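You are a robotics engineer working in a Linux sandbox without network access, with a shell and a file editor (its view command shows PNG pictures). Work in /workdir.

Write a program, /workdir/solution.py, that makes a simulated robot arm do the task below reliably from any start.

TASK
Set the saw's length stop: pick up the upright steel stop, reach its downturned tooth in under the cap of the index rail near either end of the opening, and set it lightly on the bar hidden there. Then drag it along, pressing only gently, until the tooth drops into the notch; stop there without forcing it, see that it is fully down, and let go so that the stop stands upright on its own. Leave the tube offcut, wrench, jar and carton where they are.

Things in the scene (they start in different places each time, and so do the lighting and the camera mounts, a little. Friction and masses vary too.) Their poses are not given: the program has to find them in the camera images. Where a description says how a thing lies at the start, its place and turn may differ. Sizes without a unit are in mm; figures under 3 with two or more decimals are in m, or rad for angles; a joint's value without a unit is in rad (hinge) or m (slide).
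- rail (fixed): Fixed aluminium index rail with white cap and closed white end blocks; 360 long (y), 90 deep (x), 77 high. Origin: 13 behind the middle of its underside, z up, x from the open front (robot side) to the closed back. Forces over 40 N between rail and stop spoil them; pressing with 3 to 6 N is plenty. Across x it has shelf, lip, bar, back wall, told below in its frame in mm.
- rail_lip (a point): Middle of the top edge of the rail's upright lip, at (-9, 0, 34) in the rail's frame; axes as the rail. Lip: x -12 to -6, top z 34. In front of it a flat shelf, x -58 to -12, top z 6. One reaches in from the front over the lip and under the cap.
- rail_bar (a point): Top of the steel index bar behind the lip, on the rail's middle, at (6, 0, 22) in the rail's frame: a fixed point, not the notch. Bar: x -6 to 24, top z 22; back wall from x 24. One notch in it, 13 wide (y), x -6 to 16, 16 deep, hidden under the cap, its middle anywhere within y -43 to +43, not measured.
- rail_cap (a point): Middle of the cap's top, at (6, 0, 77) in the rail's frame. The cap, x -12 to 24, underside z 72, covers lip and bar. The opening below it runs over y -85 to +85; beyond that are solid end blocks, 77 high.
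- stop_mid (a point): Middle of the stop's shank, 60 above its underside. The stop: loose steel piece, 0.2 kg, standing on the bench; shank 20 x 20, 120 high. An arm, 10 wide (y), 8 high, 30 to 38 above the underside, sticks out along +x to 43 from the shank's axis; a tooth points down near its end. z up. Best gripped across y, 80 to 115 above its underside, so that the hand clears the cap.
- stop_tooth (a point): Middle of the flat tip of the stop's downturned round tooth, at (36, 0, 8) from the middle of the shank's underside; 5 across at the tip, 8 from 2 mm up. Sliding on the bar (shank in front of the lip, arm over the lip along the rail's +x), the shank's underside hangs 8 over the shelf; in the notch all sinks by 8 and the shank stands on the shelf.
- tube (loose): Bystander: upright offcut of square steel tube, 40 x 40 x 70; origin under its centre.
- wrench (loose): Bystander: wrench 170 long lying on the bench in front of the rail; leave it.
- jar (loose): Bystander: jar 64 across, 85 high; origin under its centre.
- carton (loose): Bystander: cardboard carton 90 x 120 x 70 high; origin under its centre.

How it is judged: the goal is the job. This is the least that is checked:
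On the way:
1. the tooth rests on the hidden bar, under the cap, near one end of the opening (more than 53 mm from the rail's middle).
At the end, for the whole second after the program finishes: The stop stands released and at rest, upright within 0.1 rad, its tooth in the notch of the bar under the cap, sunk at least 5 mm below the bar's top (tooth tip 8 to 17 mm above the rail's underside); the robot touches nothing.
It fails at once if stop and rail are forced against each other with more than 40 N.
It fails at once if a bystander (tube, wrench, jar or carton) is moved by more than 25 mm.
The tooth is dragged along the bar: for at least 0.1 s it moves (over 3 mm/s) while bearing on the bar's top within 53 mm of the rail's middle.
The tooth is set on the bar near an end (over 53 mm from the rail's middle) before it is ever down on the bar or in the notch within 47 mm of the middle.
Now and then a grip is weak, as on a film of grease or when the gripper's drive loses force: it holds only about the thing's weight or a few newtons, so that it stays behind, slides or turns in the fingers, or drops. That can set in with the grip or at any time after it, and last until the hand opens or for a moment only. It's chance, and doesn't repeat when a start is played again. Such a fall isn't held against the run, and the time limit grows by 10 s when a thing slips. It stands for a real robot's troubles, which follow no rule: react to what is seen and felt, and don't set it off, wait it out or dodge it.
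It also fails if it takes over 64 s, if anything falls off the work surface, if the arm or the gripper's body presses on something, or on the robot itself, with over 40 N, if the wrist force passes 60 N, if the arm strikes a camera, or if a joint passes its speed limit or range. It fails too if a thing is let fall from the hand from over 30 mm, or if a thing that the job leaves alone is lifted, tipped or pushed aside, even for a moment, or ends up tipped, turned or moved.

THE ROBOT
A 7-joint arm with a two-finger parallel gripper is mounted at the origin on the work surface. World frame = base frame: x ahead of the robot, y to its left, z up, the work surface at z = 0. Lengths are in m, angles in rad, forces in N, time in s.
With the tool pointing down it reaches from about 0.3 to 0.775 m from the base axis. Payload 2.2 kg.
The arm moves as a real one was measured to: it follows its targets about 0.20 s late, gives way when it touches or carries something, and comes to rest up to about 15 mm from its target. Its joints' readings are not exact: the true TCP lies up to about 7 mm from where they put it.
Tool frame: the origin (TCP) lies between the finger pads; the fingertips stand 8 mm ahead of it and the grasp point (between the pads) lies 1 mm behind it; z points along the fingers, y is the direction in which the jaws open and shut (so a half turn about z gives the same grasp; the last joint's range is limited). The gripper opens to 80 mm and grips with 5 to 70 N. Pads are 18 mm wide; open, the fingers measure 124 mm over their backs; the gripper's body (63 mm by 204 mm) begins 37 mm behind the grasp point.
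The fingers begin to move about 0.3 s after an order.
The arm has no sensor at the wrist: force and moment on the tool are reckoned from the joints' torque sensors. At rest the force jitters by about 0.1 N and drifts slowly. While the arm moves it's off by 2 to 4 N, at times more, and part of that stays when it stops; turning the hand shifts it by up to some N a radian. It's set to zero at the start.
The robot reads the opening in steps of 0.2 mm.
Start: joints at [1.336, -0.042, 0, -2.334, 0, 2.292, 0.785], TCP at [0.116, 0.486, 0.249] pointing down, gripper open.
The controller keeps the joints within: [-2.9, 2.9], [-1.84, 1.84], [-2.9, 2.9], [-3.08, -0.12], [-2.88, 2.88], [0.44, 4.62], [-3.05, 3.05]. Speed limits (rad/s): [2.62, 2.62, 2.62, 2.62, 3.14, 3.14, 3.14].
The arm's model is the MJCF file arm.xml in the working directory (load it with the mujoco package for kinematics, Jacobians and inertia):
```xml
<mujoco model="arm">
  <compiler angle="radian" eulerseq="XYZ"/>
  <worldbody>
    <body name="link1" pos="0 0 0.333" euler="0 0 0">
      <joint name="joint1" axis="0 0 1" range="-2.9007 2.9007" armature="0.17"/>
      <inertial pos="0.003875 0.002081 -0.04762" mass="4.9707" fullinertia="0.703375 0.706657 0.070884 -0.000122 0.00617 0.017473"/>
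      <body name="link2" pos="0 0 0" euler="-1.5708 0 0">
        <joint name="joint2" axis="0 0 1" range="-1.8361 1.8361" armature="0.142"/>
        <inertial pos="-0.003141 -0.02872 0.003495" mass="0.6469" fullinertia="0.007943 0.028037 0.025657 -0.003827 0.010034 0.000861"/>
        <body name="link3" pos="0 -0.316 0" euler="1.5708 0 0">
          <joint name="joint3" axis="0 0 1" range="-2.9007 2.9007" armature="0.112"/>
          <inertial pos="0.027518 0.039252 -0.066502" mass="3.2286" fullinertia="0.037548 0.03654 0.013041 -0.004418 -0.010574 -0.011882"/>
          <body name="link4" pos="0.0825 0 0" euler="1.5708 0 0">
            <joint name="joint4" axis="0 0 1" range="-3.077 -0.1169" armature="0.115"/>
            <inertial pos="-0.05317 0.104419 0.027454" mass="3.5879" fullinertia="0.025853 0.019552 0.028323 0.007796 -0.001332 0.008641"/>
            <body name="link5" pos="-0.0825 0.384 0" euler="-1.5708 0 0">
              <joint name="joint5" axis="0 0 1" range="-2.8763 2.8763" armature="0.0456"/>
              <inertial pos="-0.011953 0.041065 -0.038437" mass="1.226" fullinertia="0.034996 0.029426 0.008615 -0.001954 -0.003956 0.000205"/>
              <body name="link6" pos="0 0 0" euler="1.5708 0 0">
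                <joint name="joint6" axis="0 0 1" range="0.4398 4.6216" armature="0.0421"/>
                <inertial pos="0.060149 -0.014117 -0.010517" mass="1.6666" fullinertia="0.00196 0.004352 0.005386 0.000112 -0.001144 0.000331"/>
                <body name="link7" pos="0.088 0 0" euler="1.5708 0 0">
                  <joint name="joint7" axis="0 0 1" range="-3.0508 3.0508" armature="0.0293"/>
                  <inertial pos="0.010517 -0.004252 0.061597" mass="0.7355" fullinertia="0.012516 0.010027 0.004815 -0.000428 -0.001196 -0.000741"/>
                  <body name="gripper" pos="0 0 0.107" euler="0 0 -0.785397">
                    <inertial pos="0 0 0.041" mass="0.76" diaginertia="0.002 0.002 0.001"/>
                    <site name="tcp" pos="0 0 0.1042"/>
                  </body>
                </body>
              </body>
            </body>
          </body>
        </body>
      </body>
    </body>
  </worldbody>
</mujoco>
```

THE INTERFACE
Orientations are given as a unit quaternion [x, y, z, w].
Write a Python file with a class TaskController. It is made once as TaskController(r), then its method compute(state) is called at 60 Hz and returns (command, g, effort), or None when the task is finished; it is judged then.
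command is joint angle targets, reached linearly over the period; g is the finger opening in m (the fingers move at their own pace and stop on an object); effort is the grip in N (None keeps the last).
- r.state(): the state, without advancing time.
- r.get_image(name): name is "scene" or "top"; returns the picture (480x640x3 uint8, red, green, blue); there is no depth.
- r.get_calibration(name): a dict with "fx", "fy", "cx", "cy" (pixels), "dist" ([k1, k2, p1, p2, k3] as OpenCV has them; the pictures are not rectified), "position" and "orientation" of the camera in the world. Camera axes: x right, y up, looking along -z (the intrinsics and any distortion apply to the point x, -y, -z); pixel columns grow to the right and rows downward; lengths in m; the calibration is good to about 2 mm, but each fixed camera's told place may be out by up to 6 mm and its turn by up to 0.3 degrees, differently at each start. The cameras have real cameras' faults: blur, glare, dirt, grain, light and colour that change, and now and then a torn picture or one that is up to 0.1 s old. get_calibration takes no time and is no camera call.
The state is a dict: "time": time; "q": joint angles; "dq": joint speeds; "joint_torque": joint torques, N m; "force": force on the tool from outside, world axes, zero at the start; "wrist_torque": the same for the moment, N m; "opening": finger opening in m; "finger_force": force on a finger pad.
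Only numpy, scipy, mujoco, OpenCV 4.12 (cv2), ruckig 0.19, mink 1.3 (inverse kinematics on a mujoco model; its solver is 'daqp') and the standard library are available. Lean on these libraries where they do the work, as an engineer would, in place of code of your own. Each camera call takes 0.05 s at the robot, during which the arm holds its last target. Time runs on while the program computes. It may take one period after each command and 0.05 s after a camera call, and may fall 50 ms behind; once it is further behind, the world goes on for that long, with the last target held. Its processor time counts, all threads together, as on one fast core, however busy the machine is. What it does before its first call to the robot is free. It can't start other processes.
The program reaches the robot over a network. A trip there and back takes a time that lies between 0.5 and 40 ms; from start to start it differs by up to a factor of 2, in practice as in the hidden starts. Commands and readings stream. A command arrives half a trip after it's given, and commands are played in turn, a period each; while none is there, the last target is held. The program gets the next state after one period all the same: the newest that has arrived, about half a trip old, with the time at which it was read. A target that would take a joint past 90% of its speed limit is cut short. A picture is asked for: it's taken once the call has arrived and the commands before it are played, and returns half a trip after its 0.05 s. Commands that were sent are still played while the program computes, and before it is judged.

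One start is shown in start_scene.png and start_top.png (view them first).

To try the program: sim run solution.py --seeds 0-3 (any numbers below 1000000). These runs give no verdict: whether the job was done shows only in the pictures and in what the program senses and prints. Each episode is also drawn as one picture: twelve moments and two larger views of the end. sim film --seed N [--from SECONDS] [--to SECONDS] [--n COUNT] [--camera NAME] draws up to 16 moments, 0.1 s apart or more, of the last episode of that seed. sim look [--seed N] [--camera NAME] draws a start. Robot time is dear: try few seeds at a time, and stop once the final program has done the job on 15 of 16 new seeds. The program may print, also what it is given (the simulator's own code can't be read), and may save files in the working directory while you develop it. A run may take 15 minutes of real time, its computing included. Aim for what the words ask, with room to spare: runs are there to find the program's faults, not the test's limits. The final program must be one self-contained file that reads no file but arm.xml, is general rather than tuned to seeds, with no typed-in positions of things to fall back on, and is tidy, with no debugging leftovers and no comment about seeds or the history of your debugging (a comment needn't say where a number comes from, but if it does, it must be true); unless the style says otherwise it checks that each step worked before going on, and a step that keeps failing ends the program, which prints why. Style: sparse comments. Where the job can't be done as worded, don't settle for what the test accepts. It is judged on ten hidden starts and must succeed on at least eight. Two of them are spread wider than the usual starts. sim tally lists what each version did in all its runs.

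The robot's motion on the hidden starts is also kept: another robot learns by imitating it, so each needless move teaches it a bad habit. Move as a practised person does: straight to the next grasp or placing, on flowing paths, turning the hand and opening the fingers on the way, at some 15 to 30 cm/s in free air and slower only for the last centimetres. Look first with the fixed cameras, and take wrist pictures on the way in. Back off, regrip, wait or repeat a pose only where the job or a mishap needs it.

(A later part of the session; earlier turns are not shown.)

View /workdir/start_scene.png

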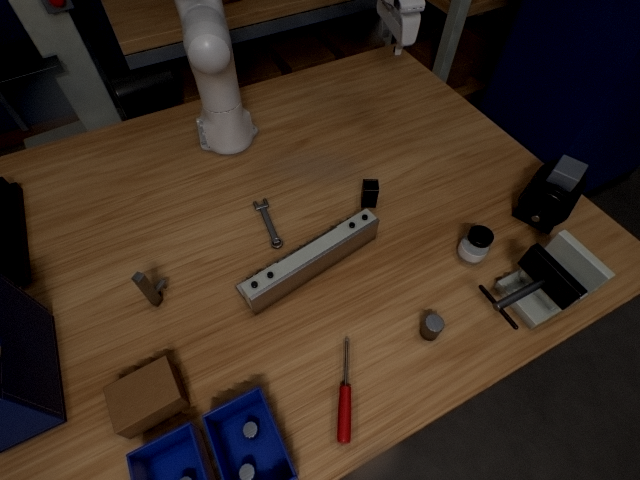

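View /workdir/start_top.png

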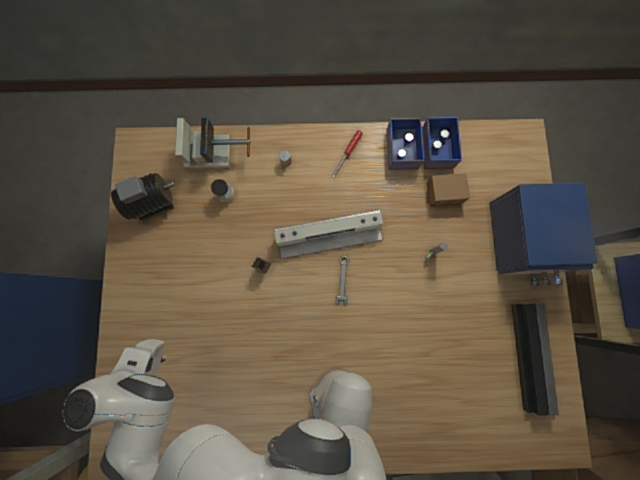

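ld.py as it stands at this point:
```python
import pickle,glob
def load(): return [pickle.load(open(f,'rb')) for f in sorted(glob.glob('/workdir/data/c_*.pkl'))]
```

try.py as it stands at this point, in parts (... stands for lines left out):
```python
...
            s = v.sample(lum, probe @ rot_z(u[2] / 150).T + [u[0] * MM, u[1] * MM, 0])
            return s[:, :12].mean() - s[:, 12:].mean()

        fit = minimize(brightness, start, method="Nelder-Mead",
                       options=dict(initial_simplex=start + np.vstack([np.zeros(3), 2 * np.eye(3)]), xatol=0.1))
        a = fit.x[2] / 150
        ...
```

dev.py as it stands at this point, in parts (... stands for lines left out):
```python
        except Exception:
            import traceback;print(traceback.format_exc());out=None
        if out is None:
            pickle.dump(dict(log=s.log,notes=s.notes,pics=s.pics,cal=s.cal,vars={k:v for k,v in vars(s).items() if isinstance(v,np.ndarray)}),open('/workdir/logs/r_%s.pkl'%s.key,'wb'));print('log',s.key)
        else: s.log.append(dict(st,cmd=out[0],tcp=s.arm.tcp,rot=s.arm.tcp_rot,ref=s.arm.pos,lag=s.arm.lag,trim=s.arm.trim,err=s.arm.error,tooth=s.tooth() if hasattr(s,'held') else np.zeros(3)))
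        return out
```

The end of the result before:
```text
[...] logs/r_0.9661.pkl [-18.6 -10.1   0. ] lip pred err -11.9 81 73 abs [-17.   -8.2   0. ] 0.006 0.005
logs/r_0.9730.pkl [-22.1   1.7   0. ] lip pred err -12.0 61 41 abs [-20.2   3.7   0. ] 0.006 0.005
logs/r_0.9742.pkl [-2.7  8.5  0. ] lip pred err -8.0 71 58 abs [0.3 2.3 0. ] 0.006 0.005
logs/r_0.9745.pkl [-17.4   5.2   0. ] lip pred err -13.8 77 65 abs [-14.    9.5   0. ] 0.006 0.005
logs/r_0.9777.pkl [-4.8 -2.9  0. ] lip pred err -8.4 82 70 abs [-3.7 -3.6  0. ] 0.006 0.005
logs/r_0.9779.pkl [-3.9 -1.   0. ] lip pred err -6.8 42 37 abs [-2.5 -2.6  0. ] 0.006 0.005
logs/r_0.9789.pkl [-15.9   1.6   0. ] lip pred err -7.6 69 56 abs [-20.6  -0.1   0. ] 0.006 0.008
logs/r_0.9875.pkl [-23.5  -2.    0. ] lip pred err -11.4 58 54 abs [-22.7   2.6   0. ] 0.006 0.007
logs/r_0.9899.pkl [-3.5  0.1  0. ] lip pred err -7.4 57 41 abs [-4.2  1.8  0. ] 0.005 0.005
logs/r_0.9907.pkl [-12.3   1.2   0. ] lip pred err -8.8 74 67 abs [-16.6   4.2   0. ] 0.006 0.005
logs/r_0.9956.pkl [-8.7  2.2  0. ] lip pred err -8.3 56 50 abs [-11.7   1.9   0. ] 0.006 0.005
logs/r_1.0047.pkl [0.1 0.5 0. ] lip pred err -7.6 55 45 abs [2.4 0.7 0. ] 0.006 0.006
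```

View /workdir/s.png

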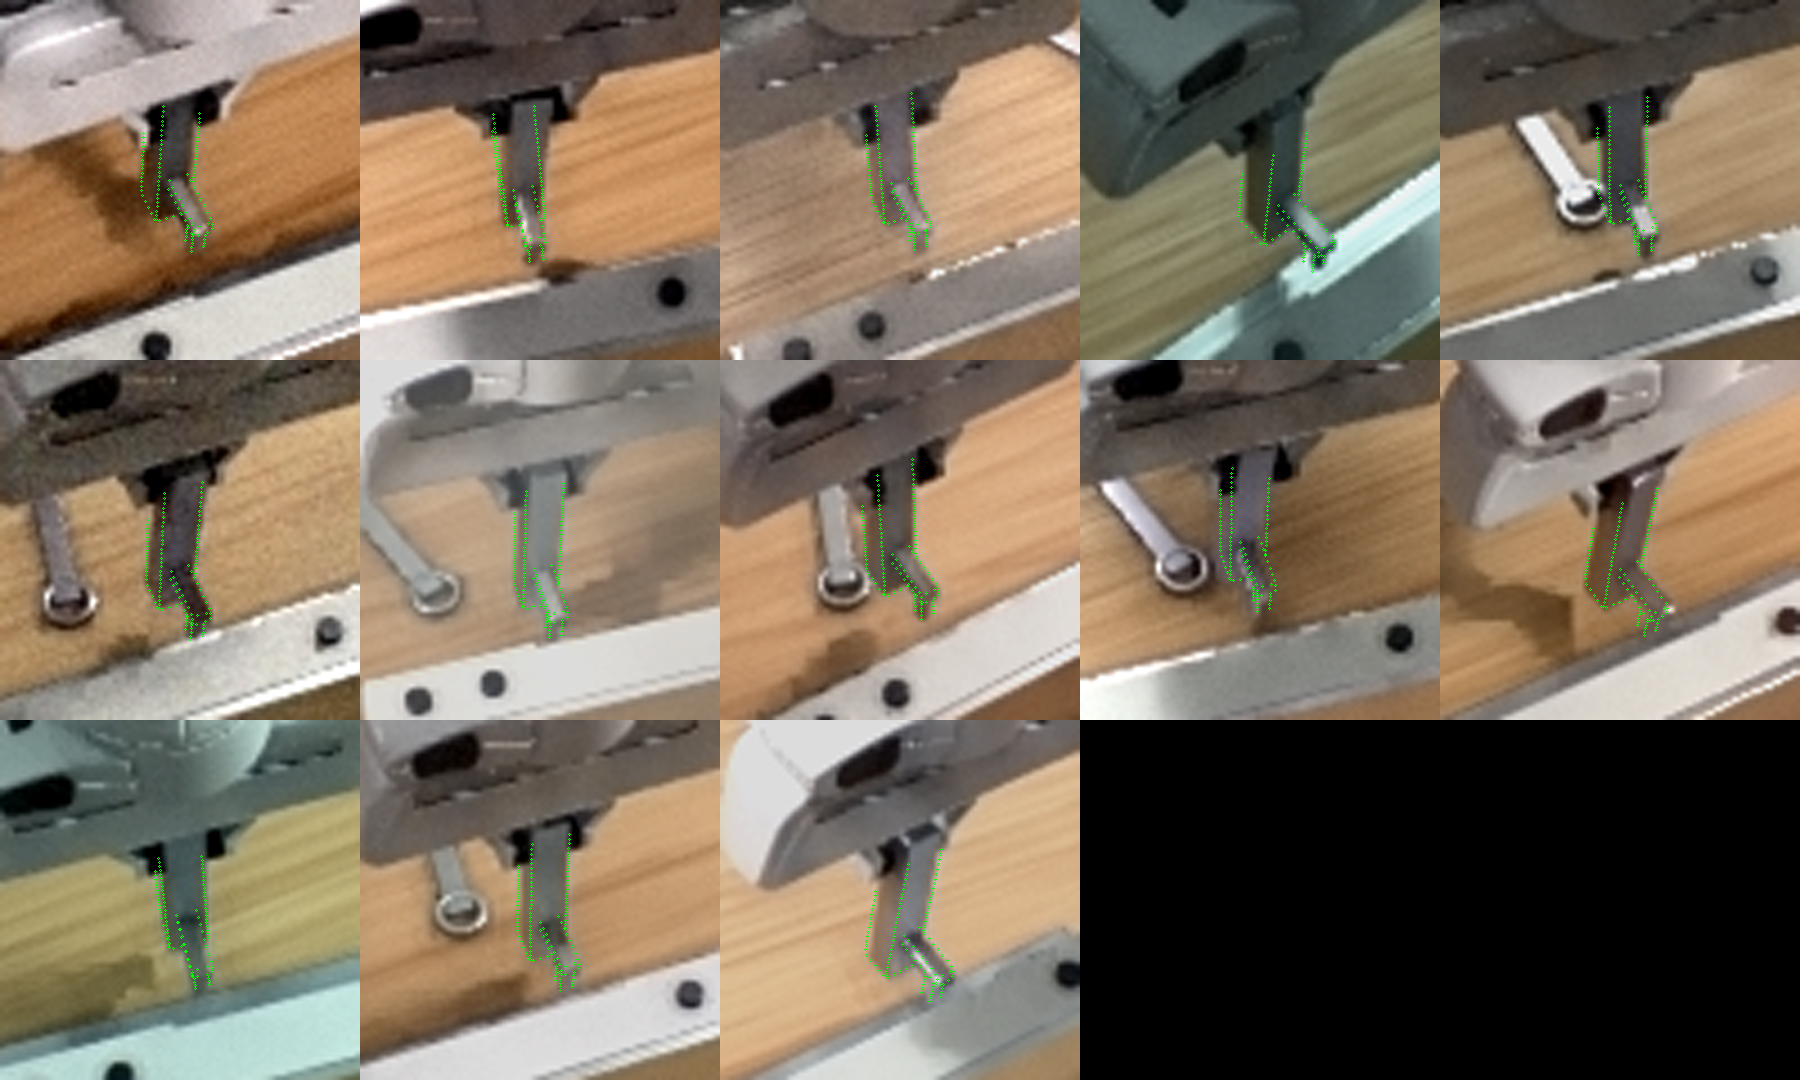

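```bash
cd /workdir; cat > solution.py <<'E'
"""Sets the saw's length stop: pick it up, reach in under the cap, drag along the bar, seat it in the notch."""
from collections import deque, namedtuple
from itertools import product

import cv2
import mink
import mujoco
import numpy as np
import ruckig
from scipy.interpolate import BSpline
from scipy.optimize import minimize
from scipy.spatial.transform import Rotation

cv2.setNumThreads(1)

DT = 1 / 60
MM = 1e-3
UP = np.array([0.0, 0.0, 1.0])
FLAT = np.array([1.0, 1.0, 0.0])
CAMERAS = ("scene", "top")

# Shapes are boxes (lower and upper corner) in the frames of the stop, the rail and the tool.
STOP = MM * np.array([[[-10, -10, 0], [10, 10, 120]], [[10, -5, 30], [43, 5, 38]],
                      [[32.5, -3.5, 8], [39.5, 3.5, 30]]])
RAIL = MM * np.array([[[-12, -180, 72], [32, 180, 77]], [[-12, -180, 0], [32, 180, 34]],
                      [[24, -180, 0], [32, 180, 77]], [[-16, -180, 0], [32, -85, 77]],
                      [[-16, 85, 0], [32, 180, 77]]])
PALM = MM * np.array([[[-32, -102, -110], [32, 102, -38]]])
FINGER = MM * np.array([[[-10, 0, -38], [10, 22, 8]]])
BOLTS = MM * np.array([[6, y, 78.5] for y in (-155, -115, 115, 155)])
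TOOTH = MM * np.array([36, 0, 8])

# Places of the tooth's tip in the rail's frame.
GATE_X, LIP_TOUCH_X, NOTCH_X = -42 * MM, 14 * MM, 5 * MM
ENTRY_Y, LAST_Y = 66 * MM, 54 * MM
SLOT_Z, BAR_Z = 38 * MM, 22 * MM

GRIP_HEIGHT = 97 * MM
GRIP_FORCE = 60.0
JAWS_OPEN = 56 * MM
STOP_WEIGHT = 2.0
PRESS = 4.0
ATTEMPTS = 4

Pose = namedtuple("Pose", "rot pos")


class Mishap(Exception):
    """A step went wrong; the stop has to be taken afresh."""


class Failed(Exception):
    """The job cannot go on."""


def turn(vector):
    return Rotation.from_rotvec(vector).as_matrix()


def rot_z(angle):
    c, s = np.cos(angle), np.sin(angle)
    return np.array([[c, -s, 0], [s, c, 0], [0, 0, 1]])


def bearing(v):
    return np.arctan2(v[1], v[0])


def wrap(angle):
    return (angle + np.pi) % (2 * np.pi) - np.pi


def circle(count):
    angles = np.arange(count) * 2 * np.pi / count
    return np.column_stack([np.cos(angles), np.sin(angles), np.zeros(count)])


def grid(x0, x1, y0, y1, z, step):
    x, y = np.meshgrid(np.arange(x0, x1 + step / 2, step), np.arange(y0, y1 + step / 2, step), indexing="ij")
    return np.stack([x, y, np.full_like(x, z)], -1)


def square(reach, step):
    return grid(-reach, reach, -reach, reach, 0, step).reshape(-1, 3)


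# ---------------------------------------------------------------- seeing

def blur(img, sigma):
    return cv2.GaussianBlur(img, (0, 0), sigma)


def lookup(img, uv):
    rows = uv.reshape(-1, uv.shape[-2], 2).astype(np.float32)
    values = cv2.remap(img, rows, None, cv2.INTER_LINEAR, borderMode=cv2.BORDER_REPLICATE)
    return values.reshape(uv.shape[:-1] + img.shape[2:])


def shifted(img, by):
    move = np.float32([[1, 0, -by[1]], [0, 1, -by[0]]])
    return cv2.warpAffine(img, move, img.shape[::-1], flags=cv2.INTER_NEAREST)


def peaks(img, count, apart):
    img = img.copy()
    for _ in range(count):
        i, j = np.unravel_index(img.argmax(), img.shape)
        yield (i, j), float(img[i, j])
        img[max(i - apart, 0):i + apart + 1, max(j - apart, 0):j + apart + 1] = 0


class View:
    """The median of three pictures, in log colour. `grey` tells how much less brown than the bench a pixel is."""

    def __init__(self, cal, pictures, shift):
        self.cal = cal
        self.eye = np.asarray(cal["position"]) + shift
        self.rot = Rotation.from_quat(cal["orientation"]).as_matrix()
        a, b, c = pictures
        img = np.maximum(np.minimum(a, b), np.minimum(np.maximum(a, b), c)).astype(np.float32)
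        red, green, self.blue = cv2.split(np.log(img + np.float32(0.1 * img[::8, ::8].mean() + 2)))
        self.light = (red + green + self.blue) / 3
        tint = blur(self.blue - red, 0.7)
        small = cv2.resize(np.clip(128 + 64 * tint, 0, 255).astype(np.uint8), None, fx=0.25, fy=0.25,
                           interpolation=cv2.INTER_AREA)
        bench = (cv2.medianBlur(small, 13).astype(np.float32) - 128) / 64
        self.grey = tint - cv2.resize(bench, tint.shape[::-1])
        self.colour = np.dstack([blur(green, 0.6), 1.5 * tint])

    def pixel(self, points):
        p, c = (points - self.eye) @ self.rot, self.cal
        return np.stack([c["cx"] - c["fx"] * p[..., 0] / p[..., 2], c["cy"] + c["fy"] * p[..., 1] / p[..., 2]], -1)

    def sample(self, img, points):
        return lookup(img, self.pixel(points))


def fit_bolts(view, pos, yaw):
    light = blur(view.light, 0.8)
    probe = BOLTS[:, None] + np.vstack([2 * MM * circle(12), 13 * MM * circle(12)])

    def contrast(u):
        values = view.sample(light, probe @ rot_z(u[2] / 150).T + [u[0] * MM, u[1] * MM, 0])
        return values[:, :12].mean() - values[:, 12:].mean()

    start = np.append(pos[:2] / MM, yaw * 150)
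    fit = minimize(contrast, start, method="Nelder-Mead",
                   options=dict(initial_simplex=start + np.vstack([np.zeros(3), 2 * np.eye(3)]), xatol=0.1))
    return np.append(fit.x[:2] * MM, 0), fit.x[2] / 150, -fit.fun


def find_rail(views):
    """Finds the four dark bolts in the white cap. Returns the rail's pose and its place in each view, or None."""
    step = 3 * MM
    cells = grid(0.3, 0.9, -0.55, 0.55, BOLTS[0, 2], step)
    disc = cv2.getStructuringElement(cv2.MORPH_ELLIPSE, (9, 9))
    cues = []
    for view in views:
        spots = cv2.morphologyEx(blur(view.sample(view.light, cells), 0.9), cv2.MORPH_BLACKHAT, disc)
        blue = blur(view.sample(view.blue, cells), 1.5)
        cues.append((np.tanh(spots / 0.6), 0.3 * np.tanh((blue - cv2.blur(blue, (61, 61))) / 0.3)))

    def match(yaw):
        along = rot_z(yaw)[:, 1] / step
        maps = [sum(shifted(spots, along * y) for y in BOLTS[:, 1])
                + sum(shifted(white, along * y) for y in (-0.135, -0.06, 0, 0.06, 0.135)) for spots, white in cues]
        both = sum(cv2.dilate(m, np.ones((7, 7), np.uint8)) for m in maps)
        return both.max(), yaw, np.unravel_index(both.argmax(), both.shape), maps

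    _, yaw, (i, j), maps = max(map(match, np.radians(np.arange(-50, 51, 1.5))), key=lambda m: m[0])
    near = np.s_[max(i - 5, 0):i + 6, max(j - 5, 0):j + 6]
    places, yaws, contrasts = zip(*(
        fit_bolts(view, cells[near].reshape(-1, 3)[m[near].argmax()] - BOLTS[0, 0] * rot_z(yaw)[:, 0], yaw)
        for view, m in zip(views, maps)))
    if min(contrasts) < 0.15 or np.ptp(yaws) > 0.05:
        return None
    return Pose(rot_z(np.mean(yaws)), np.mean(places, 0)), places


def hidden(points, eye, boxes, pose):
    p = (points - pose.pos) @ pose.rot
    crossings = (boxes[:, :, None] - p) / ((eye - pose.pos) @ pose.rot - p + 1e-12)
    enter, leave = crossings.min(1).max(-1), crossings.max(1).min(-1)
    return ((leave > enter) & (leave > 1e-4)).any(0)


def stop_outline():
    """Points on short runs of the stop's edges (with direction and run number) and on its faces (with normal)."""
    runs, faces, axis = [], [], np.eye(3)
    for part, (low, high) in zip(("shank", "arm", "tooth"), STOP):
        mid, half = (low + high) / 2, (high - low) / 2
        ticks = [(np.arange(n) + 0.5) / n * 2 - 1 for n in np.round(half / (2 * MM)).astype(int)]
        for a in (2,) if part == "tooth" else range(3):
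            b, c = (a + 1) % 3, (a + 2) % 3
            for sb, sc in product((-1.01, 1.01), repeat=2):
                for run in np.array_split(ticks[a], -(-len(ticks[a]) // 10)):
                    runs.append([(mid + half * (t * axis[a] + sb * axis[b] + sc * axis[c]), axis[a]) for t in run])
            if part != "tooth":
                faces += [(mid + half * (1.01 * s * axis[a] + u * axis[b] + v * axis[c]), s * axis[a])
                          for s, u, v in product((-1, 1), ticks[b], ticks[c])]
    edges, faces = np.concatenate(runs), np.array(faces)
    return edges[:, 0], edges[:, 1], np.repeat(range(len(runs)), list(map(len, runs))), faces[:, 0], faces[:, 1]


EDGE_POINT, EDGE_DIRECTION, EDGE_RUN, FACE_POINT, FACE_NORMAL = stop_outline()


def match_stop(view, pose, moves, blockers):
    """Tries the stop at each small move from the pose; returns the best score and place.

    The score counts contrast along its visible edges and greyness of its upward faces (its sides mirror the bench).
    """
    points = np.vstack([EDGE_POINT, FACE_POINT[FACE_NORMAL @ pose.rot[2] > 0.7]]) @ pose.rot.T + pose.pos
    seen = ~np.any([hidden(points, view.eye, *solid) for solid in [(STOP, pose), *blockers]], 0)
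    on_edge = seen[:len(EDGE_POINT)]
    points, n = points[seen], on_edge.sum()
    if not n:
        return 0.0, pose.pos
    uv = view.pixel(points)
    along = view.pixel(points[:n] + 4 * MM * EDGE_DIRECTION[on_edge] @ pose.rot.T) - uv[:n]
    length = np.linalg.norm(along, axis=1) + 1e-9
    across = 0.8 * along[:, ::-1] * [1, -1] / length[:, None]
    uv = uv + (view.pixel(points.mean(0) + moves) - view.pixel(points.mean(0)))[:, None]
    steps = lookup(view.colour, uv[:, :n] + across) - lookup(view.colour, uv[:, :n] - across)
    starts = np.flatnonzero(np.diff(EDGE_RUN[on_edge], prepend=-1))
    contrast = np.linalg.norm(np.add.reduceat(steps, starts, axis=1), axis=2) / np.diff(starts, append=n)
    scores = (np.tanh(contrast / 0.3) - 0.2) @ np.add.reduceat(length, starts)
    if len(points) > n:
        scores += (np.tanh(lookup(view.grey, uv[:, n:]) / 0.25) - 0.3).sum(1)
    return scores.max(), pose.pos + moves[scores.argmax()]


def fit_stop(views, rest, anchor, place, reach, blockers):
    """Fits turn and place of a stop that rests as given, its anchor point within reach of place.

    Returns the score, its lead over clearly different turns, and the pose.
    """
    height = -(EDGE_POINT @ rest[2]).min()

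    def attempt(yaw, places, moves):
        rot = rot_z(yaw) @ rest
        offset = (rot @ anchor) * FLAT - UP * height
        found = [match_stop(v, Pose(rot, p - offset), moves, blockers) for v, p in zip(views, places)]
        return sum(score for score, _ in found), yaw, [pos + offset for _, pos in found], offset

    def best_of(fits):
        return max(fits, key=lambda fit: fit[0])

    coarse = [attempt(yaw, [place * FLAT] * len(views), square(reach, reach / 4))
              for yaw in np.radians(np.arange(-180, 180, 12))]
    best = best_of(coarse)
    lead = best[0] - max(fit[0] for fit in coarse if np.cos(fit[1] - best[1]) < 0.8)
    for spread, fine in ((5, reach / 3), (2, 2 * MM)):
        best = best_of([attempt(best[1] + np.radians(spread * k), best[2], square(fine, fine / 3))
                        for k in range(-2, 3)])
    score, yaw, places, offset = best
    return score, lead, Pose(rot_z(yaw) @ rest, np.mean(places, 0) - offset)


def bench_cells(z):
    cells = grid(0.15, 0.8, -0.6, 0.6, z, 3 * MM)
    radius = np.linalg.norm(cells[..., :2], axis=-1)
    return cells, ((radius > 0.28) & (radius < 0.8)).astype(np.float32)


def find_standing(views, blockers, rest=np.eye(3)):
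    """Looks for the stop's top, a lone grey patch in both views. Returns (score, pose) of the likeliest fit."""
    top = UP * STOP[0, 1, 2]
    cells, both = bench_cells(top[2])
    for view, spare in zip(views, (1, 3)):  # from above, the stop's arm may adjoin the patch
        grey = blur(view.sample(view.grey, cells), 1.5)
        around = np.maximum(np.sort([shifted(grey, d) for d in 8 * circle(12)], 0)[-spare], 0)
        both *= cv2.dilate(np.maximum(grey - around, 0) / (np.abs(grey) + around + 0.1), np.ones((3, 3), np.uint8))
    patches = list(peaks(blur(both, 1), 4, 8))
    fits = []
    for cell, strength in patches:
        if strength >= 0.3 * patches[0][1]:
            score, lead, pose = fit_stop(views, rest, top, cells[cell], 6 * MM, blockers)
            fits.append(((score + 3 * lead) * strength ** 0.5, score, pose))
    return max(fits, key=lambda fit: fit[0])[1:]


def find_lying(views, earlier, blockers):
    """Looks for the stop on its back, a side or its arm, where the bench has turned grey. Returns (score, pose)."""
    cells, change = bench_cells(20 * MM)
    for now, then, floor in zip(views, earlier, (0.02, 0.0)):  # the rail may hide it from the scene camera
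        gain = np.tanh(now.sample(now.grey, cells) / 0.3) - np.maximum(np.tanh(then.sample(then.grey, cells) / 0.3), 0)
        change *= np.maximum(blur(gain, 1.5), 0) + floor
    rests = [turn(v) for v in ([0, -np.pi / 2, 0], [np.pi / 2, 0, 0], [-np.pi / 2, 0, 0], [0, 1.95, 0])]
    fits = [fit_stop(views, rest, UP * 0.06, cells[cell], 20 * MM, blockers)
            for cell, _ in peaks(blur(change, 8), 1, 25) for rest in rests]
    score, _, pose = max(fits, key=lambda fit: fit[0])
    return score, pose


# ---------------------------------------------------------------- moving

class Kinematics:
    def __init__(self, model, q):
        self.config = mink.Configuration(model, q)
        self.tool = mink.FrameTask("tcp", "site", 1.0, 1.0)
        self.elbow = mink.PostureTask(model, [0, 0, 0.05, 0, 0, 0, 0])
        self.elbow.set_target(np.zeros(7))
        self.limits = [mink.ConfigurationLimit(model, min_distance_from_limits=0.06)]

    def solve(self, pose):
        self.tool.set_target(mink.SE3.from_rotation_and_translation(mink.SO3.from_matrix(pose.rot), pose.pos))
        for _ in range(2):
            speed = mink.solve_ik(self.config, [self.tool, self.elbow], DT, "daqp", 1e-4, limits=self.limits)
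            self.config.integrate_inplace(speed, DT)
        return self.config.q

    def rehearse(self, start, goal, spin):
        """Goes through a move; returns the largest joint travel, infinite if the move is out of range."""
        path = [self.config.q]
        for f in np.linspace(0.125, 1, 8):
            path.append(self.solve(Pose(blend(start.rot, goal.rot, spin, f), start.pos + f * (goal.pos - start.pos))))
        if np.linalg.norm(self.tool.compute_error(self.config)) > 2 * MM:
            return np.inf
        return 8 * np.abs(np.diff(path, axis=0)).max()


def blend(start, goal, spin, f):
    """Part f of the turn from start to goal that includes the given spin about the vertical."""
    tilt = Rotation.from_matrix(rot_z(-spin) @ goal @ start.T).as_rotvec()
    return rot_z(spin * f) @ turn(tilt * f) @ start


class Arm:
    """Leads the soft, sticky arm along a reference pose, with targets that allow for its servo and friction."""

    # Fitted to recorded motion of the arm.
    DELAY = 0.1
    JOINT_STIFFNESS = np.diag([40.0, 30, 50, 25, 35, 25, 10])
    JOINT_DAMPING = 1.2 * np.diag([4.0, 6, 5, 5, 3, 2, 1])
    FLANGE_STIFFNESS = np.repeat([420.0, 16], 3)
    FLANGE_DAMPING = np.repeat([37.0, 2], 3)
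    FRICTION = np.array([0.75, 1.12, 0.55, 0.8, 0.6, 0.6, 0.4])
    SAG = 1.5

    def __init__(self, model, state):
        self.model, self.data = model, mujoco.MjData(model)
        self.ik = Kinematics(model, state["q"])
        self.plan = deque([(state["time"] - 1, state["q"])], 30)
        self.forces = deque([], 24)
        self.sense(state)
        self.rot, self.pos = self.tcp
        self.vel, self.dq, self.trim = np.zeros(3), np.zeros(7), np.zeros(7)
        self.lift = 0.0
        self.floating = False

    def sense(self, state):
        self.time = state["time"]
        self.data.qpos[:] = state["q"]
        mujoco.mj_forward(self.model, self.data)
        self.tcp = Pose(self.data.site_xmat[0].reshape(3, 3).copy(), self.data.site_xpos[0].copy())
        self.jac = np.zeros((6, 7))
        mujoco.mj_jacSite(self.model, self.data, self.jac[:3], self.jac[3:], 0)
        times, angles = zip(*self.plan)
        self.error = np.array([np.interp(self.time - self.DELAY, times, q) for q in zip(*angles)]) - state["q"]
        self.lag = self.jac[:3] @ self.error
        self.speed = self.jac[:3] @ state["dq"]
        self.forces.append(state["force"])

    def force_rise(self):
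        forces = np.array(self.forces)
        return forces[-4:].mean(0) - forces[:12].mean(0)

    def command(self):
        q = self.ik.solve(Pose(self.rot, self.pos))
        dq, error = (q - self.plan[-1][1]) / DT, self.error
        self.plan.append((self.time, q))
        # While floating, height is left to the contact: it gets neither feed-forward nor correction.
        led = np.eye(7) - self.floating * np.outer(np.linalg.pinv(self.jac)[:, 2], self.jac[2])
        dq = led @ dq
        inertia = np.zeros(7)
        mujoco.mj_mulM(self.model, self.data, inertia, np.clip((dq - self.dq) / DT, -3, 3))
        self.dq = dq
        flange = self.ik.config.get_frame_jacobian("gripper", "body")
        stiffness = self.JOINT_STIFFNESS + flange.T * self.FLANGE_STIFFNESS @ flange
        damping = self.JOINT_DAMPING + flange.T * self.FLANGE_DAMPING @ flange
        error = error - dq * (error @ dq) / (dq @ dq + 0.15 ** 2)  # at speed, being a little late does no harm
        correction = led.T @ stiffness @ led @ error
        self.trim = np.clip(self.trim + DT * (2.5 * correction - 0.7 * self.trim), -self.FRICTION, self.FRICTION)
        torque = (inertia + damping @ dq + self.FRICTION * np.tanh(dq / 0.004) + 0.4 * correction + self.trim
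                  + self.jac[2] * (self.SAG + self.lift))
        return np.clip(q + np.linalg.solve(stiffness, torque), *self.model.jnt_range.T)

    def relax(self, *directions):
        """Stops, and moves the reference to where the hand is along these directions, so that it pushes no more."""
        self.vel = np.zeros(3)
        self.pos = self.pos + sum(d * ((self.tcp.pos - self.pos) @ d) for d in directions)
        self.plan = deque([(self.time - 1, self.ik.solve(Pose(self.rot, self.pos)))], 30)

    def glide(self, vel, accel=0.3):
        change = vel - self.vel
        self.vel = self.vel + change * min(1, accel * DT / (np.linalg.norm(change) + 1e-12))
        self.pos = self.pos + self.vel * DT

    def wait(self, seconds):
        for _ in range(round(seconds / DT)):
            self.glide(np.zeros(3))
            yield

    def brake(self):
        while self.vel.any():
            self.glide(np.zeros(3), 1.0)
            yield

    def sweep(self, points, rot=None, spin=0.0, travel=0.0, speed=0.28, end_speed=0.0):
        """Follows the spline that the points span, turning to rot on the way. Yields the time left.

        travel, the largest joint travel of the turn, sets the least duration.
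        """
        points = np.vstack([self.pos, points])
        degree = min(3, len(points) - 1)
        knots = np.r_[[0] * degree, np.linspace(0, 1, len(points) - degree + 1), [1] * degree]
        curve, u = BSpline(knots, points, degree), np.linspace(0, 1, 1000)
        way = np.r_[0, np.cumsum(np.linalg.norm(np.diff(curve(u), axis=0), axis=1) + 1e-9)]
        ask, timing = ruckig.InputParameter(1), ruckig.Trajectory(1)
        ask.target_position, ask.target_velocity = [way[-1]], [end_speed]
        ask.max_velocity, ask.max_acceleration, ask.max_jerk = [speed], [0.55], [2.5]
        ask.minimum_duration = max(travel / 1.05, 1.3 * travel ** 0.5, DT)
        ruckig.Ruckig(1).calculate(ask, timing)
        start, ticks = self.rot, round(timing.duration / DT)
        for i in range(1, ticks + 1):
            pos = curve(np.interp(timing.at_time(timing.duration * i / ticks)[0][0], way, u))
            self.vel, self.pos = (pos - self.pos) / DT, pos
            if rot is not None:
                f = np.clip((i / ticks - 0.03) / 0.89, 0, 1)
                self.rot = blend(start, rot, spin, f * f * (3 - 2 * f))
            yield (ticks - i) * DT
        if not end_speed:
            self.vel = np.zeros(3)

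    def unhindered(self, steps, direction):
        """Runs a slow sweep; stops and returns False if something holds the hand back along direction."""
        for _ in steps:
            yield
            if self.lag @ direction > 2.5 * MM and self.force_rise() @ direction < -2.0:
                self.relax(direction)
                return False
        return True

    def feel(self, direction, speed, reach):
        """Moves until the hand is held back; returns False if nothing stopped it within reach."""
        start, lags = self.tcp.pos, deque([], 15)
        while (self.tcp.pos - start) @ direction < reach:
            self.glide(direction * speed)
            yield
            lags.append(self.lag @ direction)
            stalled = lags[-1] - min(lags) > 1.0 * MM and self.speed @ direction < 0.3 * speed
            if stalled and (self.force_rise() @ direction < -1.5 or lags[-1] > 4 * MM):
                self.vel = np.zeros(3)
                return True
        self.relax(direction)
        return False


# ---------------------------------------------------------------- the job

class TaskController:
    def __init__(self, r):
        self.model = mujoco.MjModel.from_xml_path("arm.xml")
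        self.r = r
        self.cal = [r.get_calibration(name) for name in CAMERAS]
        self.shifts = np.zeros((2, 3))
        self.state = r.state()
        self.arm = Arm(self.model, self.state)
        self.jaws = self.state["opening"]
        self.held = None  # the stop's pose in the tool frame
        self.steps = self.job()

    def compute(self, state):
        self.state = state
        self.arm.sense(state)
        try:
            if self.held is not None and state["opening"] < 14 * MM:
                self.held = None
                self.steps.throw(Mishap("the stop slipped out of the fingers"))
            else:
                next(self.steps)
        except StopIteration:
            return None
        except Failed as why:
            print(f"Giving up: {why}.")
            return None
        return self.arm.command(), self.jaws, GRIP_FORCE

    def job(self):
        stop = self.survey()
        yield
        for attempt in range(ATTEMPTS):
            self.expected = stop
            try:
                if stop.rot[2, 2] < 0.99:
                    yield from self.stand_up(stop)
                else:
                    yield from self.pick_and_carry(stop)
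                    yield from self.reach_in(by_touch=attempt > 1)
                    yield from self.drag()
                    yield from self.let_go()
                    yield from self.arm.sweep([self.arm.pos + UP * 0.07])
            except Mishap as what:
                print(f"{self.arm.time:.1f} s: {what}.")
                yield from self.recover()
            stop = yield from self.find_again()
            if abs(self.in_rail(stop)[0] - NOTCH_X) < 15 * MM and abs(self.in_rail(stop)[1]) < 0.085:
                if stop.rot[2, 2] < 0.99:
                    raise Failed("the stop is caught askew in the rail")
                print("The stop stands in the notch.")
                return
        raise Failed(f"the stop is not set after {ATTEMPTS} attempts")

    # -- looking

    def look(self, cameras=2):
        shots = [[self.r.get_image(name) for name in CAMERAS[:cameras]] for _ in range(3)]
        return [View(*each) for each in zip(self.cal, zip(*shots), self.shifts)]

    def survey(self):
        for _ in range(3):
            views = self.look()
            found = find_rail(views)
            if found:
                self.rail, places = found
                for i, place in enumerate(places):  # make the cameras agree on the rail
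                    self.shifts[i] += self.rail.pos - place
                    views[i].eye += self.rail.pos - place
                self.first_views = views
                score, stop = find_standing(views, [(RAIL, self.rail)])
                if score > 50:
                    return stop
        raise Failed("cannot make out the rail and the stop")

    def glimpse(self, pose, reach):
        """Looks past the hand for the stop near this pose. Returns the score and where it is."""
        view, = self.look(1)
        gap = [0, self.state["opening"] / 2, 0]
        hand = np.vstack([PALM, FINGER + gap, (FINGER + gap)[:, ::-1] * [1, -1, 1]])
        blockers = [(RAIL, self.rail), (hand, self.arm.tcp)]
        _, pos = match_stop(view, pose, square(reach, 2 * MM), blockers)
        blockers[1] = (hand, Pose(self.arm.tcp.rot, self.arm.tcp.pos + pos - pose.pos))
        return match_stop(view, Pose(pose.rot, pos), square(2 * MM, 0.5 * MM), blockers)

    def find_again(self):
        """Sees whether the stop stands where it was left; if not, clears the view and searches for it."""
        score, pos = self.glimpse(self.expected, 12 * MM)
        if score > 30:
            return Pose(self.expected.rot, pos)
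        arm = self.arm
        aside = bearing(arm.pos) + (1.1 if bearing(arm.pos) < 0.35 else -1.1)
        goal = rot_z(aside) @ [0.46, 0, 0.25]
        rot = rot_z(aside) @ np.diag([1.0, -1, -1])
        spin = aside - bearing(arm.pos) + self.state["q"][6] - np.pi / 4
        yield from arm.sweep([arm.pos * FLAT + UP * 0.26, goal], rot, spin, abs(self.state["q"][6] - np.pi / 4))
        yield from arm.wait(0.1)
        blockers = [(RAIL, self.rail)]
        for _ in range(2):
            views = self.look()
            score, stop = max(find_standing(views, blockers), find_standing(views, blockers, turn([0, 0.274, 0])),
                              find_lying(views, self.first_views, blockers), key=lambda found: found[0])
            yield
            if score > 70:
                return stop
        raise Failed("cannot find the stop again")

    def clutter(self, points):
        """How many of the points lie in the rail, or in anything that both cameras saw at the start."""
        p = ((points - self.rail.pos) @ self.rail.rot)[:, None]
        in_rail = np.all((p > RAIL[:, 0]) & (p < RAIL[:, 1]), 2).any(1)
        return np.sum(in_rail | np.all([v.sample(v.grey, points) > 0.12 for v in self.first_views], 0))

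    def free_spot(self, near):
        """The nearest bare place on the bench that is well in reach and well in front of the rail."""
        spots = near * FLAT + square(0.2, 0.02)
        radius = np.linalg.norm(spots, axis=1)
        spots = spots[((spots - self.rail.pos) @ self.rail.rot[:, 0] < -0.105) & (radius > 0.36) & (radius < 0.62)]
        ground = square(32 * MM, 4 * MM) + UP * 4 * MM
        return min(spots, key=lambda s: self.clutter(s + ground) + 5 * np.linalg.norm(s - near * FLAT))

    # -- where the held stop is

    def carried(self):
        tcp = self.arm.tcp
        return Pose(tcp.rot @ self.held.rot, tcp.pos + tcp.rot @ self.held.pos)

    def in_rail(self, stop):
        """Where the tooth's tip of this stop is in the rail's frame."""
        return (stop.pos + stop.rot @ TOOTH - self.rail.pos) @ self.rail.rot

    def tooth(self):
        return self.in_rail(self.carried())

    def hand_for(self, *tooth):
        """Where the hand is when the tooth's tip is at this point of the rail's frame."""
        return self.rail.pos + self.rail.rot @ (tooth - TOOTH - self.held.rot.T @ self.held.pos)

    def revise(self, move):
        self.held = Pose(self.held.rot, self.held.pos + self.arm.tcp.rot.T @ move)

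    # -- steps

    def check_grip(self):
        if self.state["finger_force"] < 0.4 * GRIP_FORCE:
            raise Mishap("the grip has gone weak")

    def grasp(self, stop, hand, spin, travel):
        """Comes in along the fingers and shuts them on the shank."""
        arm = self.arm
        self.jaws = JAWS_OPEN
        points = [hand.pos]
        if np.linalg.norm((hand.pos - arm.pos) * FLAT) > 0.02 or travel > 0.4:
            points = [hand.pos - hand.rot[:, 2] * back for back in (0.11, 0.06, 0)]
            via = (arm.pos + points[0]) * FLAT / 2
            points.insert(0, via * max(1, 0.43 / np.linalg.norm(via)) + UP * 0.23)
            if arm.pos[2] < 0.2:
                points.insert(0, arm.pos * FLAT + UP * 0.2)
        for left in arm.sweep(points, hand.rot, spin, travel):
            if left < 0.2:
                self.jaws = 0.0
            yield
        for _ in range(round(1.2 / DT)):
            yield
            if self.state["opening"] < 23 * MM and self.state["finger_force"] > 0.7 * GRIP_FORCE:
                break
        if not 17 * MM < self.state["opening"] < 23 * MM:
            raise Mishap("the fingers did not shut squarely on the shank")
        self.check_grip()
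        tcp = arm.tcp
        self.held = Pose(tcp.rot.T @ stop.rot, tcp.rot.T @ (stop.pos - hand.pos * FLAT - tcp.pos * UP))
        arm.lift = STOP_WEIGHT

    def pick_and_carry(self, stop):
        arm, yaw, wrist = self.arm, bearing(stop.rot[:, 0]), self.state["q"][6]
        heading = bearing(arm.rot[:, 1]) + np.pi / 2
        options = []
        for half_turns, turns in product(range(-2, 3), range(-1, 2)):
            to_stop = wrap(yaw - heading) + np.pi * half_turns
            to_rail = wrap(bearing(self.rail.rot[:, 0]) - yaw) + 2 * np.pi * turns
            first = bearing(stop.pos) - bearing(arm.pos) - to_stop
            second = bearing(self.rail.pos) - bearing(stop.pos) - to_rail
            if max(abs(wrist + first), abs(wrist + first + second)) < 2.7:
                options.append((abs(first) + 1.3 * abs(second), to_stop, abs(first), to_rail, abs(second)))
        _, to_stop, first, to_rail, second = min(options)
        rot = rot_z(heading + to_stop) @ np.diag([1.0, -1, -1])
        tilt = np.arccos(min(-arm.rot[2, 2], 1))
        yield from self.grasp(stop, Pose(rot, stop.pos * FLAT + UP * GRIP_HEIGHT), to_stop, first + tilt)

        self.side = 1 if self.in_rail(stop)[1] > 0 else -1
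        y = self.side * ENTRY_Y
        points = [arm.pos + UP * 0.07, arm.pos + UP * 0.115, self.hand_for(GATE_X - 0.045, y, 0.12),
                  self.hand_for(GATE_X - 0.025, y, SLOT_Z), self.hand_for(GATE_X, y, SLOT_Z)]
        yield from arm.sweep(points, self.rail.rot @ self.held.rot.T, to_rail, second)

    def reach_in(self, by_touch):
        """Lines the stop up by sight, passes the tooth between lip and cap, and lowers it on to the bar."""
        arm, ahead, y = self.arm, self.rail.rot[:, 0], self.side * ENTRY_Y
        yield from arm.wait(0.05)
        score, pos = self.glimpse(self.carried(), 24 * MM)
        yield
        self.check_grip()
        if score > 20:
            self.revise(pos - self.carried().pos)
        else:
            by_touch = True
        x = self.tooth()[0]
        points = [self.hand_for(*p) for p in ((x + 8 * MM, y, SLOT_Z), (x + 16 * MM, y, SLOT_Z))]
        if by_touch:
            points.append(self.hand_for(NOTCH_X - 5 * MM, y, SLOT_Z))
            if not (yield from arm.unhindered(arm.sweep(points, speed=0.05, end_speed=0.015), ahead)):
                raise Mishap("the tooth did not pass between lip and cap")
            if not (yield from arm.feel(ahead, 0.015, (25 if score > 20 else 35) * MM)):
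                raise Mishap("the shank did not meet the cap")
            arm.relax(ahead)
            self.revise(ahead * (LIP_TOUCH_X - self.tooth()[0]))
            points = []
        points += [self.hand_for(NOTCH_X, y, z) for z in (SLOT_Z, SLOT_Z, BAR_Z + 5 * MM)]
        if not (yield from arm.unhindered(arm.sweep(points, speed=0.05, end_speed=0.012), ahead)):
            raise Mishap("the tooth did not pass between lip and cap")
        if not (yield from arm.feel(-UP, 0.012, self.tooth()[2] - BAR_Z + 3 * MM)):
            raise Mishap("the stop gave way instead of bearing on the bar")
        if self.tooth()[2] > BAR_Z + 7 * MM:
            raise Mishap("the stop came down on something above the bar")
        self.revise(UP * (BAR_Z - self.tooth()[2]))

    def drag(self):
        """Drags the tooth along the bar until it drops, and sees it fully down."""
        arm, way = self.arm, -self.side * self.rail.rot[:, 1]
        arm.floating = True
        levels = deque([self.tooth()[2]], 36)
        while np.median(levels) - levels[-1] < 0.9 * MM:
            if self.tooth()[1] * self.side < -LAST_Y:
                raise Mishap("the tooth did not find the notch")
            if arm.lag @ way > 6 * MM:
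                raise Mishap("the stop is stuck on the bar")
            self.check_grip()
            arm.glide(way * 0.022, 0.1)
            arm.pos[2] += 0.05 * (arm.tcp.pos[2] - arm.pos[2])
            arm.lift += 0.05 * (STOP_WEIGHT - PRESS - arm.lift)
            yield
            levels.append(self.tooth()[2])
        bar = np.median(levels)
        arm.floating, arm.lift = False, STOP_WEIGHT
        arm.pos = arm.tcp.pos + way * 3 * MM - UP * 2 * MM
        arm.relax()
        arm.vel = -UP * 0.012
        firm = yield from arm.feel(-UP, 0.012, 11 * MM - (bar - self.tooth()[2]))
        sunk = bar - self.tooth()[2]
        if not (firm and 6.5 * MM < sunk < 9.5 * MM):
            # The stop may have moved in the fingers; if the tooth is in the notch, the notch's wall will tell.
            arm.relax(UP)
            if sunk < 4 * MM or not (yield from arm.feel(way, 0.012, 9 * MM)):
                raise Mishap("the stop sank in the fingers, not into the notch")

    def let_go(self):
        arm = self.arm
        if self.held is not None:
            stop = self.carried()
            self.expected = Pose(rot_z(bearing(stop.rot[:, 0])), stop.pos)
        self.held, self.jaws, arm.lift = None, JAWS_OPEN, 0.0
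        arm.relax(*np.eye(3))
        for _ in range(round(1.5 / DT)):
            yield
            if self.state["opening"] > 36 * MM:
                return
        raise Failed("the fingers do not open")

    def set_down(self, spot, rot, via=(), spin=0.0, travel=0.0):
        """Stands the held stop on the bench, turned as rot says, and lets go."""
        arm, hand = self.arm, rot @ self.held.rot.T
        yield from arm.sweep([*via, spot + UP * 0.03 - hand @ self.held.pos], hand, spin, travel, speed=0.2)
        yield from arm.feel(-UP, 0.025, 0.045)
        self.revise(-UP * self.carried().pos[2])
        yield from self.let_go()

    def recover(self):
        """Brings the stop, if it is still held, out of the rail and on to the bench; opens the hand."""
        arm, back = self.arm, -self.rail.rot[:, 0]
        arm.floating, arm.lift = False, STOP_WEIGHT
        try:
            yield from arm.brake()
            if self.held is not None:
                self.revise(UP * max(BAR_Z - self.tooth()[2], 0))
                for extra in (0, 5 * MM, -4 * MM):
                    x, y, _ = self.tooth()
                    points = [self.hand_for(to, y, SLOT_Z + extra) for to in (x, x, x, min(x, GATE_X))]
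                    if (yield from arm.unhindered(arm.sweep(points, speed=0.05), back)):
                        break
                else:
                    raise Failed("the stop is caught in the rail")
                yield from self.set_down(self.free_spot(self.carried().pos), self.rail.rot)
                return
        except Mishap as what:
            print(f"{arm.time:.1f} s: {what}.")
            yield from arm.brake()
        yield from self.let_go()

    def stand_up(self, stop):
        """Takes a fallen stop with the hand leaning one way, and stands it up with the hand leaning the other."""
        arm, shank = self.arm, stop.rot[:, 2]
        hinge = np.cross(shank, UP) / np.linalg.norm(shank * FLAT)
        fall = np.arccos(shank[2])
        grip = stop.pos + shank * 0.093
        grip[2] = max(grip[2], 15 * MM)
        spot = self.free_spot(grip)
        body = np.vstack([grid(-0.036, 0.036, -0.108, 0.108, z, 0.012).reshape(-1, 3) for z in (-0.034, -0.06)])
        here, options = Pose(arm.rot, arm.pos), []
        for share, flip, swing in product((0.5, 0.35), (1, -1), (0, -1.2, 1.2)):
            rot = turn(-hinge * fall * share) @ np.column_stack([flip * np.cross(hinge, -UP), flip * hinge, -UP])
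            spin = wrap(bearing(rot[:, 1]) - bearing(arm.rot[:, 1]))
            righting = rot_z(swing) @ turn(hinge * fall)
            hand = Pose(rot, grip)
            trial = Kinematics(self.model, arm.ik.config.q)
            first = trial.rehearse(here, hand, spin)
            second = trial.rehearse(hand, Pose(righting @ rot, spot + UP * 0.093), swing)
            blocked = self.clutter(grip + body @ rot.T)
            if np.isfinite(first + second) and blocked < 6:
                options.append((first + second + blocked + abs(swing), hand, spin, first, righting, swing, second))
        yield
        if not options:
            raise Failed("the stop has fallen where the hand cannot take it")
        _, hand, spin, first, righting, swing, second = min(options, key=lambda option: option[0])
        yield from self.grasp(stop, hand, spin, first)
        via = [grip + UP * 0.08, grip + UP * 0.17, spot + UP * 0.19]
        yield from self.set_down(spot, righting @ stop.rot, via, swing, second)
        away = arm.pos - arm.rot[:, 2] * 0.05
        yield from arm.sweep([away, away + UP * 0.05])
E
cat > dev.py <<'E'

import pickle,functools
def wrapgen(name):
    f=getattr(TaskController,name)
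    def g(s,*a,**k):
        s.notes.append((s.state['time'],name))
        r=yield from f(s,*a,**k)
        if name in('reach_in','drag') : s.say(name+' done',s.tooth()*1e3)
        if name=='find_again': s.say('found',r.pos*1e3,r.rot[2],s.in_rail(r)*1e3)
        return r
    setattr(TaskController,name,g)
for n in('grasp','reach_in','drag','let_go','recover','set_down','stand_up','find_again'): wrapgen(n)
Base=TaskController
class TaskController(Base):
    def __init__(s,r):
        s.log=[];s.notes=[];s.pics=[];s.looks=[];s.bag={}
        class R:
            state=staticmethod(r.state);get_calibration=staticmethod(r.get_calibration)
            def get_image(_,n):
                im=r.get_image(n);s.pics.append((s.state['time'],n,im,s.state['q'],s.notes[-1][1] if s.notes else ''));return im
        Base.__init__(s,R())
        s.key='%.4f'%s.cal[0]['position'][0]
        fe=s.arm.feel
        def feel(d,*a):
            r=yield from fe(d,*a);s.say('feel',d.round(),r,s.tooth()*1e3);return r
        s.arm.feel=feel
    def say(s,tag,*a):
        with np.printoptions(precision=1,suppress=True): print('%.2f'%s.state['time'],tag,*a)
    def glimpse(s,pose,reach):
        r=Base.glimpse(s,pose,reach);s.say('glimpse',round(r[0]),(r[1]-pose.pos)@s.rail.rot*1e3)
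        s.looks.append((len(s.pics),tuple(pose),r,tuple(s.arm.tcp),s.state['opening']));return r
    def survey(s):
        r=Base.survey(s);s.say('rail',s.rail.pos*1e3,round(bearing(s.rail.rot[:,0]),2),'stop',r.pos*1e3,round(bearing(r.rot[:,0]),2));return r
    def reach_in(s,by_touch): return Base.reach_in(s,by_touch or 'touch' in OPT)
    def compute(s,st):
        try: out=Base.compute(s,st)
        except Exception:
            import traceback;print(traceback.format_exc());out=None
        if out is None:
            pickle.dump(dict(log=s.log,notes=s.notes,pics=s.pics,looks=s.looks,cal=dict(zip(CAMERAS,s.cal)),shifts=s.shifts,rail=tuple(s.rail)),open('/workdir/logs/r_%s.pkl'%s.key,'wb'));print('log',s.key)
            return
        out=fault(s,out)
        s.log.append(dict(st,cmd=out[0],tcp=s.arm.tcp.pos,rot=s.arm.tcp.rot,ref=s.arm.pos.copy(),lag=s.arm.lag,trim=s.arm.trim,err=s.arm.error,tooth=s.tooth() if s.held is not None else np.zeros(3)))
        return out
def fault(s,out):
    # test faults: name:after:duration:opening_mm:effort
    for o in OPT:
        if ':' in o:
            n,a,d,g,e=o.split(':');t0=[t for t,k in s.notes if k==n] if n!='carry' else [l['time'] for l in s.log if l['tooth'].any()][:1]
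            if t0 and 0<=s.state['time']-t0[0]-float(a)<float(d) and not any(k=='recover' and t>t0[0] for t,k in s.notes if float(d)>5): out=(out[0],float(g)*1e-3,float(e))
    return out
E
cat > mk.sh <<'E'
( cat solution.py; echo "OPT='$1'.split(',')"; cat dev.py ) > try.py
E
mkdir -p old; mv logs/r_* old/
cat > t3.py <<'E'
from ld import *
from solution import *
import time,sys
D=load();tiles=[]
for k,d in enumerate(D):
    t=time.process_time()
    V=[View(d['cal'][n],d['im'][n],0) for n in CAMERAS]
    rail,pl=find_rail(V)
    for v,p in zip(V,pl): v.eye+=rail.pos-p
    sc,st=find_standing(V,[(RAIL,rail)])
    print(k,(st.pos*1e3).round(),round(bearing(st.rot[:,0])*57.3),round(sc),round(time.process_time()-t,2),end=' | ' if k%3!=2 else '\n')
E
python3 t3.py; sh mk.sh touch; sim run try.py --seeds 14-17 | grep -v drawn
```

```text
0 [368. 331.   1.] 79 141 0.32 | 1 [ 426. -181.    1.] 38 177 0.31 | 2 [ 499. -206.    1.] -77 141 0.3
3 [419. 313.   1.] -60 152 0.31 | 4 [ 365. -347.    1.] 146 209 0.33 | 5 [ 401. -361.    1.] 142 177 0.26
6 [369. 333.   1.] 135 157 0.27 | 7 [474. 228.   1.] 65 176 0.26 | 8 [ 404. -259.    1.] 72 182 0.41
9 [329. 350.   1.] 69 100 0.33 | 10 [498. 365.   1.] -60 202 0.26 | 11 [451. 324.   1.] 117 92 0.33
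12 [ 473. -310.    1.] -40 150 0.26 | 13 [ 559. -221.    1.] -166 163 0.26 | 14 [343. 309.   1.] 52 174 0.26
15 [430. 258.   1.] 140 158 0.49 | 16 [ 559. -260.    1.] -72 104 0.34 | 17 [ 441. -303.    1.] 75 192 0.27
18 [ 455. -314.    1.] 58 196 0.31 | 19 [ 302. -340.    1.] -58 166 0.28 | 20 [ 482. -327.    1.] 24 235 0.25
21 [ 485. -393.    1.] 120 171 0.25 | 22 [510. 227.   1.] -147 133 0.42 | 23 [ 555. -228.    1.] -77 199 0.28
24 [357. 396.   1.] -82 196 0.26 | 25 [ 435. -265.    1.] 168 141 0.32 | 26 [509. 185.   1.] 2 176 0.25
27 [ 430. -307.    1.] -142 174 0.27 | 28 [475. 167.   1.] 14 141 0.47 | 29 [396. 326.   1.] 151 143 0.25
30 [489. 210.   1.] 159 140 0.41 | 31 [ 441. -316.    1.] -9 175 0.28 | 32 [380. 317.   1.] -89 167 0.26
33 [435. 318.   1.] 81 161 0.26 | 34 [ 552. -322.    1.] -101 212 0.25 | 35 [ 366. -333.    1.] -76 187 0.33
36 [ 411. -347.    1.] -149 150 0.34 | 37 [455. 174.   1.] 87 175 0.27 | 38 [ 540. -279.    1.] -48 135 0.33
39 [ 467. -355.    1.] 108 225 0.41 | seed 14: ran (33.68 s, 1.97 s of it while the program computed)
  peaks (forces smoothed over 0.04 s; joint_speed as a share of its limit): {'wrist_N': 4.57, 'joint_speed': 0.73}
  printed:
    0.00 rail [654.3  34.2   0. ] 0.13 stop [ 559.2 -220.6    0.6] -2.9
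    7.51 glimpse 60 [-10.7  11.    0. ]
    10.33 feel [1. 0. 0.] True [ 14.5 -66.   37.2]
    11.50 feel [-0. -0. -1.] True [  6.1 -65.4  22.6]
    11.50 reach_in done [  6.1 -65.4  22. ]
    15.48 feel [-0. -0. -1.] True [ 4.1 10.4 14.4]
    15.48 drag done [ 4.1 10.4 14.4]
    16.97 glimpse 18 [1.9 2.8 0. ]
    21.60 found [260.2 584.5  10.1] [ 0. -1.  0.] [-355.2  592.6   10.1]
    27.1 s: the fingers did not shut squarely on the shank.
    27.85 glimpse 6 [-15.7 -12.    0. ]
    32.25 found [309.4 136.9  54.2] [-0.9  0.  -0.4] [-322.6  146.6   17.8]
    Giving up: the stop has fallen where the hand cannot take it.
    log 0.9902
seed 15: ran (15.94 s, 0.47 s of it while the program computed)
  peaks (forces smoothed over 0.04 s; joint_speed as a share of its limit): {'wrist_N': 3.03, 'joint_speed': 0.6}
  printed:
    0.00 rail [544.9  60.4   0. ] -0.16 stop [430.3 258.3   0.6] 2.44
    5.86 glimpse 72 [-5.6 -2.9  0. ]
    8.45 feel [ 1. -0.  0.] True [14.7 65.7 37.4]
    9.55 feel [-0. -0. -1.] True [ 6.6 65.8 23.6]
    9.55 reach_in done [ 6.6 65.8 22. ]
    12.98 feel [-0. -0. -1.] True [ 4.5  4.4 13.3]
    12.98 drag done [ 4.5  4.4 13.3]
    14.47 glimpse 38 [ 2.3 -1.7  0. ]
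    14.47 found [516.5  67.8   5.3] [0. 0. 1.] [ 6.8  2.7 13.3]
    The stop stands in the notch.
    log 0.9733
seed 16: ran (18.47 s, 0.46 s of it while the program computed)
  peaks (forces smoothed over 0.04 s; joint_speed as a share of its limit): {'wrist_N': 4.9, 'joint_speed': 0.34}
  printed:
    0.00 rail [530.9  40.9   0. ] -0.06 stop [ 559.2 -259.9    0.6] -1.26
    7.66 glimpse 59 [-4.1  1.8  0. ]
    10.07 feel [ 1. -0.  0.] True [ 10.8 -65.2  36.4]
    11.41 feel [-0. -0. -1.] True [  6.4 -65.3  21.4]
    11.41 reach_in done [  6.4 -65.3  22. ]
    15.53 feel [-0. -0. -1.] True [ 4.8 10.2 14.6]
    15.53 drag done [ 4.8 10.2 14.6]
    17.01 glimpse 35 [ 3.6 -1.8  0. ]
    17.01 found [503.9  50.8   6.5] [0. 0. 1.] [ 8.5  8.4 14.5]
    The stop stands in the notch.
    log 0.9957
seed 17: ran (16.16 s, 0.12 s of it while the program computed)
  peaks (forces smoothed over 0.04 s; joint_speed as a share of its limit): {'wrist_N': 3.08, 'joint_speed': 0.57}
  printed:
    0.00 rail [ 661.5 -118.9    0. ] -0.05 stop [ 440.5 -302.7    0.6] 1.31
    6.97 glimpse 64 [-16.2   2.7   0. ]
    9.32 feel [ 1. -0.  0.] True [  8.8 -65.9  37.8]
    10.54 feel [-0. -0. -1.] True [  6.7 -65.8  23.8]
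    10.54 reach_in done [  6.7 -65.8  22. ]
    13.21 feel [-0. -0. -1.] True [  4.3 -19.9  13.6]
    13.21 drag done [  4.3 -19.9  13.6]
    14.69 glimpse 39 [-4.4 -1.7  0. ]
    14.69 found [ 624.4 -138.8    5.6] [0. 0. 1.] [ -0.1 -21.6  13.6]
    The stop stands in the notch.
    log 0.9843
4 run
```

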